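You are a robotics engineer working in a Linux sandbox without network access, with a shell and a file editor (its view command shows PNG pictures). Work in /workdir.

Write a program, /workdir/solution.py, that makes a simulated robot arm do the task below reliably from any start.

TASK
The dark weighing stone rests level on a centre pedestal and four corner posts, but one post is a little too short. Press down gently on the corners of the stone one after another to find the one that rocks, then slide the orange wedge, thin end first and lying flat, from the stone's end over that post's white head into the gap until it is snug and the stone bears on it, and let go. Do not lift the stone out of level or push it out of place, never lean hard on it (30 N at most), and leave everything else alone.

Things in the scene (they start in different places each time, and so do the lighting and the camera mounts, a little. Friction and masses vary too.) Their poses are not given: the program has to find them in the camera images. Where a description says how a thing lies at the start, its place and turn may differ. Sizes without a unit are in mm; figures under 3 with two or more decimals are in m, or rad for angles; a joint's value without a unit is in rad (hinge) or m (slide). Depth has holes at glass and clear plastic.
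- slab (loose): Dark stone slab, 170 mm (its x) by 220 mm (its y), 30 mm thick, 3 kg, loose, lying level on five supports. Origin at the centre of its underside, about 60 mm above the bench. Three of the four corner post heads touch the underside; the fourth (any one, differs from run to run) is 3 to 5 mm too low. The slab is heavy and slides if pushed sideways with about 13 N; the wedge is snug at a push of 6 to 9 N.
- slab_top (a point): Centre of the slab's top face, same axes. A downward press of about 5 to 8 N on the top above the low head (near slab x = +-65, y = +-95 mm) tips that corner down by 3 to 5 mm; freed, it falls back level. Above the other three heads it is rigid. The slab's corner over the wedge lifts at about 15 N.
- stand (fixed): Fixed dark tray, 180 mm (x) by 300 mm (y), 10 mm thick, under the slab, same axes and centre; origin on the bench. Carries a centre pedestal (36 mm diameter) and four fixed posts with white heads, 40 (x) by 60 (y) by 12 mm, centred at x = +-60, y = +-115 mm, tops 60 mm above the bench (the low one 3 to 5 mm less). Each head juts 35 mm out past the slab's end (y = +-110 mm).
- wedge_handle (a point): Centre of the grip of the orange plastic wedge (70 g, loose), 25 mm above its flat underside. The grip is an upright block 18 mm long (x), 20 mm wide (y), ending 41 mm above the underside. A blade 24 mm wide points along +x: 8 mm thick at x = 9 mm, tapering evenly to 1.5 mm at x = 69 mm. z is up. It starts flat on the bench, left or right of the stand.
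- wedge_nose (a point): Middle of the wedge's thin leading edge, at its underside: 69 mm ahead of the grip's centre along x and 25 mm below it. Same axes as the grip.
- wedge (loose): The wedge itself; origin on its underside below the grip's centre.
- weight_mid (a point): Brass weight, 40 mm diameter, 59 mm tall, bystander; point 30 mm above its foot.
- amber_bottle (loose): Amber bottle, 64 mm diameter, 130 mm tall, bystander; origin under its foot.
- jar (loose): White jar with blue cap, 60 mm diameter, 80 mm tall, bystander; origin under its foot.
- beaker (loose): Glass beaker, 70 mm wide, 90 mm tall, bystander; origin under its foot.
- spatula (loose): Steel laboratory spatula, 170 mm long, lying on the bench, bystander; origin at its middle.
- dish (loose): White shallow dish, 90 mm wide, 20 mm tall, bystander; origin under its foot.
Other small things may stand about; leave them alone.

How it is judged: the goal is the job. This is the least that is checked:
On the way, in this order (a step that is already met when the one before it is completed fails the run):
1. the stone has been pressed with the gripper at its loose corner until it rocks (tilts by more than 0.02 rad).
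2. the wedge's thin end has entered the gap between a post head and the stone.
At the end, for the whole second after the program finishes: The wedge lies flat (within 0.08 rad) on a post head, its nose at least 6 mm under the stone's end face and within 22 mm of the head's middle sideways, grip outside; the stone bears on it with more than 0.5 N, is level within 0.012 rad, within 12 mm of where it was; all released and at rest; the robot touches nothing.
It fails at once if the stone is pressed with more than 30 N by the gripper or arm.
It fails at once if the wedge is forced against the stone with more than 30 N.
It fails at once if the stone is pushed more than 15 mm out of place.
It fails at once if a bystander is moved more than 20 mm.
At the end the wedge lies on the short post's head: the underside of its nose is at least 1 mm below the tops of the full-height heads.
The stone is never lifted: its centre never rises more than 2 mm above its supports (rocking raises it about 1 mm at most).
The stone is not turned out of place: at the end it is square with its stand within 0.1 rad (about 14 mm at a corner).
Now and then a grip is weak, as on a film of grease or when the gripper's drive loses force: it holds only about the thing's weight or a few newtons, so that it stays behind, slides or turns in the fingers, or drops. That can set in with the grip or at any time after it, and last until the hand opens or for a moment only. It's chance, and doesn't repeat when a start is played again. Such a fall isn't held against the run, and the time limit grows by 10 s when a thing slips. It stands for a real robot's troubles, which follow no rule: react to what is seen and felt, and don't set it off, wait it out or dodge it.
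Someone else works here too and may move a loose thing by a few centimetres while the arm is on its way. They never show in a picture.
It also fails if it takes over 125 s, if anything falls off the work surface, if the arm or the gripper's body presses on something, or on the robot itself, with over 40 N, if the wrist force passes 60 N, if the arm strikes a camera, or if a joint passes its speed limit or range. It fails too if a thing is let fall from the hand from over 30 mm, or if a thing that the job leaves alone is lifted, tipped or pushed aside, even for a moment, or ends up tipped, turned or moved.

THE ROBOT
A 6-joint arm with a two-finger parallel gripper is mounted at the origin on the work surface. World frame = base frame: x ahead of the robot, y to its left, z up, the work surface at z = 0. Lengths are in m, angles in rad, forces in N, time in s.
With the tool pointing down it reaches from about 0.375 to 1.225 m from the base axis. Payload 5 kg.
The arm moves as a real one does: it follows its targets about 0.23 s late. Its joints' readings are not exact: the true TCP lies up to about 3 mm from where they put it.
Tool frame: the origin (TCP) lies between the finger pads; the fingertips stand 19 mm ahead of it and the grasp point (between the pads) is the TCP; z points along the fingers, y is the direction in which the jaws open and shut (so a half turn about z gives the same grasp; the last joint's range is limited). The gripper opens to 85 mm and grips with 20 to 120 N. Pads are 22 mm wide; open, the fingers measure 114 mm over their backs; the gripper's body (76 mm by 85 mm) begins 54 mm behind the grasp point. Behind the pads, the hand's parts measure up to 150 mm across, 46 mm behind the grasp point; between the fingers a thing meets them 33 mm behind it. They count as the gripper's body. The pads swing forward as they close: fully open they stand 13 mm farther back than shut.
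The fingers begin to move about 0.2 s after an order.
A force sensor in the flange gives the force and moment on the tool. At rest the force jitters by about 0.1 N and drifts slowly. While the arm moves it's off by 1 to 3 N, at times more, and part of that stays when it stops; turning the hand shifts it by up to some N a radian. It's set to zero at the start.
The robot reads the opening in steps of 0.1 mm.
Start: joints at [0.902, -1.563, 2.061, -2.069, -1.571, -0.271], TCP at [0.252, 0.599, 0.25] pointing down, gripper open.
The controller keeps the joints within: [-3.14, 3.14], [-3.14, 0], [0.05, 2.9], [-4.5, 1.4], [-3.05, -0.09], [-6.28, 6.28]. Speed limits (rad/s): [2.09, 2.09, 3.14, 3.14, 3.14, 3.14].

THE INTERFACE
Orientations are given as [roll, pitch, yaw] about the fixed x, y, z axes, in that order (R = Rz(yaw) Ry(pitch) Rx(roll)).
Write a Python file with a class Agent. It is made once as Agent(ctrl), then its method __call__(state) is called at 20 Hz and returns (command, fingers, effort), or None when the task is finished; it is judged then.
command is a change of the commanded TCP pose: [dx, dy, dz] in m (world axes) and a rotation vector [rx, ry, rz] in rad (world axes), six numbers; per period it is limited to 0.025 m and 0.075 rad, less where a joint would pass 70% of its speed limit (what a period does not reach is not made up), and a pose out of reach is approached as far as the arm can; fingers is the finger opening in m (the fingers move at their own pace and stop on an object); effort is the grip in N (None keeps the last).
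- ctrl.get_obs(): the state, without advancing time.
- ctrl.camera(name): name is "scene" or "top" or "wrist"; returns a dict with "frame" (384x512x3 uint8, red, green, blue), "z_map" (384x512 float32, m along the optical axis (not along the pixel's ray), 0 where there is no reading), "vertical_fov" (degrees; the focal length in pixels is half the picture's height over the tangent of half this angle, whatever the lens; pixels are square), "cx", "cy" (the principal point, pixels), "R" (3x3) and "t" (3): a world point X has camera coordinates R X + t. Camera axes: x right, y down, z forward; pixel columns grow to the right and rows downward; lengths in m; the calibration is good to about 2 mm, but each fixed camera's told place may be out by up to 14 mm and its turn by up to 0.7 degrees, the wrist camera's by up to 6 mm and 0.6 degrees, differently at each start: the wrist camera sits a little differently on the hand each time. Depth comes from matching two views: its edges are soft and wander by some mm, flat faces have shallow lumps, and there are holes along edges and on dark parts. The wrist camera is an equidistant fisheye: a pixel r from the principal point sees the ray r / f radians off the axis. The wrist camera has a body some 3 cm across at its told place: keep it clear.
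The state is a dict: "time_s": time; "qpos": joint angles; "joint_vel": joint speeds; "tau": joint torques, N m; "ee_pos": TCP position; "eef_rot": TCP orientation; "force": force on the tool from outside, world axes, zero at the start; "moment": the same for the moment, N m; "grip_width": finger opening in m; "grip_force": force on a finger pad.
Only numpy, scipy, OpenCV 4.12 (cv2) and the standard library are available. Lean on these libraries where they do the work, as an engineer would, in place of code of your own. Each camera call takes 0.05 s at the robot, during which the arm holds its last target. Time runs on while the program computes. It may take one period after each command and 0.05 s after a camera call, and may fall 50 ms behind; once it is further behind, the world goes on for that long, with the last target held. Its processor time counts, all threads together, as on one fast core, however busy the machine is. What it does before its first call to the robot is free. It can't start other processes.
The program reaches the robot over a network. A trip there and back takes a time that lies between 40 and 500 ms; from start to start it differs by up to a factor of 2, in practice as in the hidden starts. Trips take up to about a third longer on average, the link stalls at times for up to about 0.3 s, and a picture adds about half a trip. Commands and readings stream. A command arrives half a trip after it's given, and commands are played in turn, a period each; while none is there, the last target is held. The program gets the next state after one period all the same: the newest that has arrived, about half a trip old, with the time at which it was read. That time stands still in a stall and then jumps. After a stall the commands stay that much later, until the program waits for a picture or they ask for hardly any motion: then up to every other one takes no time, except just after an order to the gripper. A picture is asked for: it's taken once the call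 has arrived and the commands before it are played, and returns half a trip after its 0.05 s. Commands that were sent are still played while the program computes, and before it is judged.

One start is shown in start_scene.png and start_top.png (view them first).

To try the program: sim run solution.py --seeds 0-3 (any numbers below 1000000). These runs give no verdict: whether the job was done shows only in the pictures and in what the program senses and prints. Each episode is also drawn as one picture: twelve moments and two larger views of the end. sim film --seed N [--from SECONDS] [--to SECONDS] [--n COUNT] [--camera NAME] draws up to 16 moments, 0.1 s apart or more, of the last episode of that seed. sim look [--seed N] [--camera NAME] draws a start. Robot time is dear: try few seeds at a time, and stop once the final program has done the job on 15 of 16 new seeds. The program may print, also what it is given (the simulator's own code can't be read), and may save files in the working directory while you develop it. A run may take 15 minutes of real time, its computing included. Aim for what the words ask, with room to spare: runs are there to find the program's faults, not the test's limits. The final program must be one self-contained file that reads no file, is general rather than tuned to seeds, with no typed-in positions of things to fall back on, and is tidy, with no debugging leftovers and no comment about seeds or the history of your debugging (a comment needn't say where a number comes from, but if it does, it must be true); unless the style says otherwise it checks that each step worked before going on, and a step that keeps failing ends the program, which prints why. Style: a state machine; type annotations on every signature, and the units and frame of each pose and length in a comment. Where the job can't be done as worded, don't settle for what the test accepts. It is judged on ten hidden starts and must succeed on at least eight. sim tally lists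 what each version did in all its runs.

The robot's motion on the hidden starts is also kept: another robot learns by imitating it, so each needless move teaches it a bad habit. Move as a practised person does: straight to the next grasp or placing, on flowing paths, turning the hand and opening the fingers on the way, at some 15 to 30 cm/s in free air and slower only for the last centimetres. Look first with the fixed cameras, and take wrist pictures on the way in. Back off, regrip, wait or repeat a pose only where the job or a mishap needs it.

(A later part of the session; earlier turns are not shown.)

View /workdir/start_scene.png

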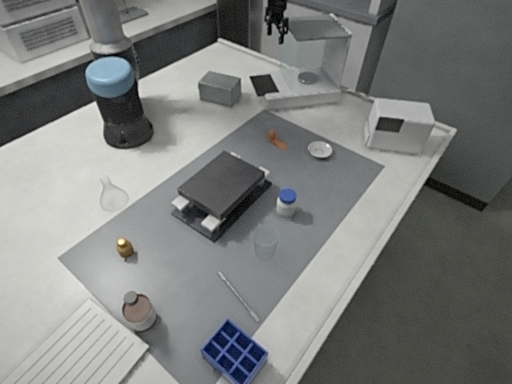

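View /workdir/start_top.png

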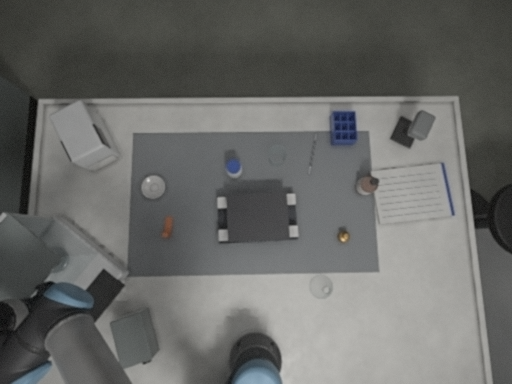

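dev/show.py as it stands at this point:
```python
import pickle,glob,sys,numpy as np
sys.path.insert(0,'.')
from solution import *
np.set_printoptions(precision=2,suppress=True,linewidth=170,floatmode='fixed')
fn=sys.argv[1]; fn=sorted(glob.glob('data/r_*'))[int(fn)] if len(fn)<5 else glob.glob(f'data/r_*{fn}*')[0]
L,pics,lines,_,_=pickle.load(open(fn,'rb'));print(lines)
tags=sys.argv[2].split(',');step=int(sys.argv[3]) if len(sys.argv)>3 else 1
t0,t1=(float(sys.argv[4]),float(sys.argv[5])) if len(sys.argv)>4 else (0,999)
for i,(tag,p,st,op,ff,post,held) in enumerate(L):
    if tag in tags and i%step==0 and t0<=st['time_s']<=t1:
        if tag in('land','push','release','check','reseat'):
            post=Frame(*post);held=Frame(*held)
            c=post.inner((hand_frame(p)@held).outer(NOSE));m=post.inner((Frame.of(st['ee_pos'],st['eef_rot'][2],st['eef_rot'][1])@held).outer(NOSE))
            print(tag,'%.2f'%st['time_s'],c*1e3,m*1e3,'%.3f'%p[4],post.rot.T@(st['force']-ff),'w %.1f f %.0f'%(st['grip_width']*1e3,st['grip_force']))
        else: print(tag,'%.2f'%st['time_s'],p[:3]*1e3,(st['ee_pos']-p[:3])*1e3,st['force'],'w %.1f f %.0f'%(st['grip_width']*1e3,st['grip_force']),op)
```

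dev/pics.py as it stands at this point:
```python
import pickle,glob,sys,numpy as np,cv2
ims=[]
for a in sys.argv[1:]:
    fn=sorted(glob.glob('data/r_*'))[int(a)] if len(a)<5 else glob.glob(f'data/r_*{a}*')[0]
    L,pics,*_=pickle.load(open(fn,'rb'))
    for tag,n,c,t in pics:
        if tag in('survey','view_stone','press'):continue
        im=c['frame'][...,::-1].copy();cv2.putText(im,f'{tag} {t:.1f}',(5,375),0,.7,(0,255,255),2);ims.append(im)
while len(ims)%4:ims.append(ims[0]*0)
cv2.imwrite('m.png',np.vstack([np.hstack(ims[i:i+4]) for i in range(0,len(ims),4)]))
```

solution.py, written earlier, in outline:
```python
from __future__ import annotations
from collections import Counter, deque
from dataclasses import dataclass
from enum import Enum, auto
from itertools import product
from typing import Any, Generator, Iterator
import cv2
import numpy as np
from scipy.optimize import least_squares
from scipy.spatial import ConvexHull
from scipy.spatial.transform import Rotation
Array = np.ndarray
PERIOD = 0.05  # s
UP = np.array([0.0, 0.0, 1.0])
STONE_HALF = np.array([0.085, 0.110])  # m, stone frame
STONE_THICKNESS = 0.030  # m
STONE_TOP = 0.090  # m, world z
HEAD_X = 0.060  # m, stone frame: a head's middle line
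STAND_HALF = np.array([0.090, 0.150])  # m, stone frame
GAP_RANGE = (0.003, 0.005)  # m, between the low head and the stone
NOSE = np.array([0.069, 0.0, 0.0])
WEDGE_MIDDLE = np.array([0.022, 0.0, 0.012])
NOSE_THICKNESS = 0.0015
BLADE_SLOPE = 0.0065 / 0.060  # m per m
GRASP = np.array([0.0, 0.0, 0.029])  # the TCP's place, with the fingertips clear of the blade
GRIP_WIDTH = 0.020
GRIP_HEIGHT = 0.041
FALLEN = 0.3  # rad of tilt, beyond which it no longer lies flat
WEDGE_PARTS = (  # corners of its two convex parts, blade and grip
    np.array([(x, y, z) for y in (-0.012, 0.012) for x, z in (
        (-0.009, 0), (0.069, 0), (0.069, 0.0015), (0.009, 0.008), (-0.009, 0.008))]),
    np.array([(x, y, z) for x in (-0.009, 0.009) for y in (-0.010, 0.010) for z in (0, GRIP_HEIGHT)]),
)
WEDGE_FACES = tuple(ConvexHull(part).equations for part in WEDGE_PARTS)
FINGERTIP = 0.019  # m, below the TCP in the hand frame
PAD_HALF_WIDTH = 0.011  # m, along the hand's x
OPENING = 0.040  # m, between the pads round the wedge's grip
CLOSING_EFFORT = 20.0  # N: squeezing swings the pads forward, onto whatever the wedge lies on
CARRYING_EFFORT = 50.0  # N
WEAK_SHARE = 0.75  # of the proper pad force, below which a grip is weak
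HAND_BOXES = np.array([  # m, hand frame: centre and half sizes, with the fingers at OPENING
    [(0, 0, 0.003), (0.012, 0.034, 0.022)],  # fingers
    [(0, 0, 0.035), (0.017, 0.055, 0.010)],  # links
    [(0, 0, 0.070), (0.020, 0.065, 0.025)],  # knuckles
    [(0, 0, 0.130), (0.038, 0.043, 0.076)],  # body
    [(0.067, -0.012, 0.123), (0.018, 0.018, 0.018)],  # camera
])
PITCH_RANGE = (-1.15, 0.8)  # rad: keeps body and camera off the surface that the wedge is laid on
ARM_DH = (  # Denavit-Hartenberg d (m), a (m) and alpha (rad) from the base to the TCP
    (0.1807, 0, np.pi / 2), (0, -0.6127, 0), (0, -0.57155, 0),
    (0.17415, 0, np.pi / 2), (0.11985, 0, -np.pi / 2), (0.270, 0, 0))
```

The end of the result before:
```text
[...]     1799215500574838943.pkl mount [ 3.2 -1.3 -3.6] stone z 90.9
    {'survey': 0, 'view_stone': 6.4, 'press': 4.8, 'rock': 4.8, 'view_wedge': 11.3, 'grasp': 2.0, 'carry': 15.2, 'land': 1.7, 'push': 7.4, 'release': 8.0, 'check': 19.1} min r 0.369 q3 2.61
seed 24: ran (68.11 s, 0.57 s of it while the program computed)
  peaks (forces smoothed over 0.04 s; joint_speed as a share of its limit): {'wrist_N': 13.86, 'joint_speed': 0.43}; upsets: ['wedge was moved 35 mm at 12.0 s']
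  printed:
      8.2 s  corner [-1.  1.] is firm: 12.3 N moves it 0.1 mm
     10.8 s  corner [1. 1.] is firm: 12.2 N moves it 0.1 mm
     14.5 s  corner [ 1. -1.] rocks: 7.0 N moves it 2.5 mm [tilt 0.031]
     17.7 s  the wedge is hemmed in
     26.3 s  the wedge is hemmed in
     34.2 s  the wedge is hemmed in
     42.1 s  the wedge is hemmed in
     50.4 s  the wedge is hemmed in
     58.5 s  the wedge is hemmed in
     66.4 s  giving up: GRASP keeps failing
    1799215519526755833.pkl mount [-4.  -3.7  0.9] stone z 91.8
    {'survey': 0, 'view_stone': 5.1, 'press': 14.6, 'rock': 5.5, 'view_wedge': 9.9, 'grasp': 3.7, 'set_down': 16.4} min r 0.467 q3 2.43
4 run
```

```bash
cd /workdir; python3 dev/show.py 2648390579 push,release 3 23 27;python3 dev/show.py 2648390579 check 3 29.5 40; python3 dev/pics.py 9526755833 2648390579 1589669972; python3 - <<'E'
import pickle,glob,sys,numpy as np
from solution import *
L,pics,lines,m,tm=pickle.load(open(glob.glob('data/r_*9526755833*')[0],'rb'));m=Frame(*m);tm=Frame(*tm)
v=View(pics[0][2],False);v.level_on_bench();o=find_obstacles(v);s0=find_stone(v)
c=pics[2][2];v2=View(c,True);v2.place(v2.camera@tm.inverse()@m);s=fit_stone(v2,s0);o+=np.r_[(s.pos-s0.pos)[:2],0]
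c=[p for p in pics if p[0]=='view_wedge'][0][2];v2=View(c,True);v2.place(v2.camera@tm.inverse()@m);k=wedge_mask(v2);w=fit_wedge(v2,k,wedge_guesses(rough_wedge(v2,k)))
q=w.inner(o);q=q[(np.hypot(*q[:,:2].T)<.13)&(q[:,2]>.045)]
for z in np.arange(.045,.14,.01):
    a=q[(q[:,2]>z)&(q[:,2]<z+.01)]
    if len(a):print(round(z,3),len(a),a.min(0).round(3),a.max(0).round(3))
print(hand_room(np.r_[w.outer(GRASP),w.yaw,0],w.outer(q)))
P=v2.points[v2.valid];P=P[(P[:,2]>.05)&(P[:,2]<.14)];q=w.inner(P);q=q[np.abs(q[:,1])>.045];print(np.percentile(q,[1,50,99],axis=0))
E
```

View /workdir/m.png

```text
['corner [-1.  1.] is firm: 12.3 N moves it 0.1 mm', 'corner [1. 1.] rocks: 6.8 N moves it 2.6 mm [tilt 0.033]', 'gap 3.4 mm; the wedge is pitched -0.002 rad in the fingers', 'pushed with 6.9 N, 20.9 mm in (expected 17.5 mm) [land err 0.04]', 'nose 20.7 mm in, -2.9 mm off the middle, wedge tilted 0.019 rad, stone 0.005 rad [fit 0.65]', 'done']
push 23.05 [ 4.75 -0.69  0.01] [-2.41 -0.71 -0.17] 0.020 [-0.97 -0.51  0.26] w 19.1 f 55
push 23.19 [ 7.00 -0.69  0.05] [-0.52 -0.72 -0.14] 0.005 [-0.79  0.31  0.04] w 19.1 f 55
push 23.35 [ 9.25 -0.69  0.05] [ 1.79 -0.73 -0.10] 0.002 [-0.22 -0.75 -0.68] w 19.1 f 55
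push 23.49 [11.50 -0.69  0.05] [ 3.90 -0.74 -0.07] 0.002 [-0.49  0.06 -0.37] w 19.1 f 55
push 23.64 [13.75 -0.69  0.05] [ 6.13 -0.74 -0.03] 0.002 [-0.12 -0.12  0.31] w 19.1 f 55
push 23.79 [16.00 -0.69  0.04] [ 8.39 -0.70 -0.01] 0.002 [-0.33 -0.33 -0.18] w 19.1 f 55
push 23.94 [16.00 -0.69  0.04] [10.62 -0.73  0.00] 0.002 [-0.47 -0.18 -0.17] w 19.1 f 55
push 24.09 [16.00 -0.69  0.04] [12.86 -0.71  0.03] 0.002 [-0.25  0.04 -0.14] w 19.1 f 55
push 24.24 [16.40 -0.69  0.04] [14.81 -0.70  0.04] 0.002 [-0.40 -0.44 -0.06] w 19.1 f 55
push 24.39 [17.00 -0.69  0.04] [15.64 -0.70  0.04] 0.002 [-0.52 -0.58  0.51] w 19.1 f 55
push 24.55 [17.60 -0.69  0.04] [15.93 -0.70  0.04] 0.002 [-0.55 -0.63  0.25] w 19.1 f 55
push 24.69 [18.20 -0.69  0.04] [16.27 -0.70  0.04] 0.002 [-0.74 -0.21  0.52] w 19.1 f 55
push 24.84 [18.77 -0.69  0.04] [16.79 -0.69  0.04] 0.002 [-0.51 -0.31 -0.20] w 19.1 f 55
push 24.99 [19.34 -0.69  0.04] [17.37 -0.69  0.04] 0.002 [-0.61 -0.05  0.24] w 19.1 f 55
push 25.13 [19.91 -0.69  0.04] [17.92 -0.69  0.04] 0.002 [-0.60 -0.02  0.21] w 19.1 f 55
push 25.30 [20.41 -0.69  0.03] [18.54 -0.69  0.04] 0.002 [-1.21 -0.22  0.06] w 19.1 f 55
push 25.44 [20.89 -0.69  0.03] [19.05 -0.69  0.05] 0.002 [-1.72 -0.15 -0.06] w 19.1 f 55
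push 25.59 [21.30 -0.69  0.03] [19.58 -0.68  0.05] 0.002 [-2.22  0.20 -0.19] w 19.1 f 55
push 25.74 [21.62 -0.69  0.02] [20.05 -0.68  0.06] 0.002 [-3.05 -0.22 -0.90] w 19.1 f 55
push 25.89 [21.71 -0.69  0.02] [20.45 -0.68  0.06] 0.002 [-4.77 -0.25 -1.36] w 19.1 f 55
push 26.04 [21.73 -0.69  0.01] [20.77 -0.68  0.06] 0.002 [-6.72 -0.43 -1.41] w 19.1 f 55
release 26.18 [21.73 -0.69  0.01] [20.99 -0.67  0.08] 0.002 [-8.52 -0.47 -2.06] w 19.1 f 55
release 26.34 [21.73 -0.69  0.01] [21.10 -0.65  0.09] 0.002 [-9.54 -0.65 -1.99] w 19.1 f 55
release 26.49 [21.73 -0.69  0.01] [21.14 -0.65  0.09] 0.002 [-10.33  -0.40  -1.93] w 19.1 f 55
release 26.64 [21.70 -0.62  3.38] [21.70 -0.70  0.01] 0.002 [-0.57 -0.22  0.66] w 36.2 f 0
release 26.80 [21.53 -0.31 20.54] [21.73 -0.69  0.01] 0.001 [-0.33 -0.31  0.63] w 40.1 f 0
release 26.94 [21.31  0.07 41.62] [21.75 -0.71  0.13] 0.001 [-0.25  0.01  0.43] w 40.1 f 0
['corner [-1.  1.] is firm: 12.3 N moves it 0.1 mm', 'corner [1. 1.] rocks: 6.8 N moves it 2.6 mm [tilt 0.033]', 'gap 3.4 mm; the wedge is pitched -0.002 rad in the fingers', 'pushed with 6.9 N, 20.9 mm in (expected 17.5 mm) [land err 0.04]', 'nose 20.7 mm in, -2.9 mm off the middle, wedge tilted 0.019 rad, stone 0.005 rad [fit 0.65]', 'done']
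check 29.58 [21.18 -3.50 -1.40] [21.18 -3.50 -1.39] 0.000 [-0.06 -0.05 -0.03] w 40.1 f 0
check 29.73 [21.18 -3.50 -1.40] [21.18 -3.50 -1.39] 0.000 [ 0.09  0.05 -0.04] w 31.7 f 0
check 29.88 [20.76 -3.08 -0.43] [20.73 -2.93 -0.33] 0.000 [-0.04  1.64 -0.15] w 20.0 f 20
check 30.03 [20.76 -3.08 -0.43] [20.72 -2.83 -0.29] 0.000 [ 0.28  3.61 -0.87] w 20.0 f 18
check 30.18 [20.76 -3.08 -0.43] [20.72 -2.78 -0.27] 0.000 [ 0.15  3.06 -0.60] w 20.0 f 17
check 30.33 [20.76 -3.08 -0.43] [20.72 -2.78 -0.27] 0.000 [ 0.16  3.08 -0.79] w 20.0 f 17
check 30.48 [20.76 -3.08 -0.43] [20.72 -2.78 -0.27] 0.000 [ 0.31  3.04 -0.82] w 20.0 f 17
check 30.63 [20.66 -3.08 -0.43] [20.72 -2.78 -0.27] 0.000 [ 0.22  2.79 -0.74] w 20.0 f 17
check 30.78 [20.36 -3.08 -0.43] [20.72 -2.78 -0.27] 0.000 [ 0.08  2.87 -0.66] w 20.0 f 17
check 30.93 [20.06 -3.08 -0.43] [20.72 -2.78 -0.27] 0.000 [ 0.17  2.92 -0.85] w 20.0 f 17
check 31.09 [19.76 -3.08 -0.43] [20.68 -2.77 -0.27] 0.000 [1.59 2.89 0.09] w 20.0 f 17
check 31.23 [19.46 -3.08 -0.43] [20.47 -2.77 -0.25] 0.000 [1.51 2.81 0.18] w 20.0 f 17
check 31.38 [19.16 -3.08 -0.43] [20.19 -2.76 -0.25] 0.000 [1.70 2.87 0.22] w 20.0 f 17
check 31.53 [18.86 -3.08 -0.43] [19.90 -2.75 -0.24] 0.000 [1.53 3.11 0.56] w 20.0 f 17
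check 31.68 [18.56 -3.08 -0.43] [19.60 -2.75 -0.24] 0.000 [1.71 3.04 0.24] w 20.0 f 17
check 31.83 [18.26 -3.08 -0.43] [19.30 -2.74 -0.24] 0.000 [1.33 3.06 0.62] w 20.0 f 17
check 31.99 [17.96 -3.08 -0.43] [18.98 -2.73 -0.23] 0.000 [1.79 2.93 0.35] w 20.0 f 17
check 32.14 [17.66 -3.08 -0.43] [18.68 -2.72 -0.23] 0.000 [1.34 3.48 0.59] w 20.0 f 17
check 32.29 [17.36 -3.08 -0.43] [18.38 -2.72 -0.22] 0.000 [1.38 3.57 0.42] w 20.0 f 17
check 32.43 [17.06 -3.08 -0.43] [18.07 -2.71 -0.22] 0.000 [ 1.21  3.31 -0.11] w 20.0 f 17
check 32.58 [16.76 -3.08 -0.43] [17.76 -2.70 -0.21] 0.000 [0.62 3.50 0.17] w 20.0 f 16
check 32.73 [16.46 -3.08 -0.43] [17.47 -2.70 -0.21] 0.000 [0.85 3.34 0.02] w 20.0 f 16
check 32.88 [16.26 -3.08 -0.43] [17.15 -2.70 -0.21] 0.000 [0.40 3.40 0.15] w 20.0 f 16
check 33.04 [16.26 -3.08 -0.43] [16.84 -2.70 -0.21] 0.000 [0.26 3.55 0.10] w 20.0 f 15
check 33.17 [16.26 -3.08 -0.43] [16.57 -2.69 -0.20] 0.000 [0.45 3.56 0.23] w 20.0 f 15
check 33.33 [16.26 -3.08 -0.43] [16.34 -2.69 -0.20] 0.000 [0.91 3.80 0.20] w 20.0 f 16
check 33.48 [16.26 -3.08 -0.43] [16.26 -2.69 -0.20] 0.000 [0.54 3.66 0.32] w 20.0 f 16
check 33.63 [16.26 -3.08 -0.43] [16.24 -2.69 -0.20] 0.000 [0.60 3.63 0.42] w 20.0 f 16
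0.095 1 [0.048 0.067 0.105] [0.048 0.067 0.105]
0.105 4 [0.048 0.052 0.108] [0.057 0.068 0.114]
0.115 189 [0.034 0.023 0.115] [0.088 0.083 0.125]
0.125 8 [0.058 0.047 0.125] [0.068 0.059 0.128]
-0.0036571142316902255
[[-0.05686342 -0.14262622  0.05158911]
 [-0.00546384 -0.07270332  0.1336403 ]
 [ 0.10962736  0.04810561  0.13940778]]
```

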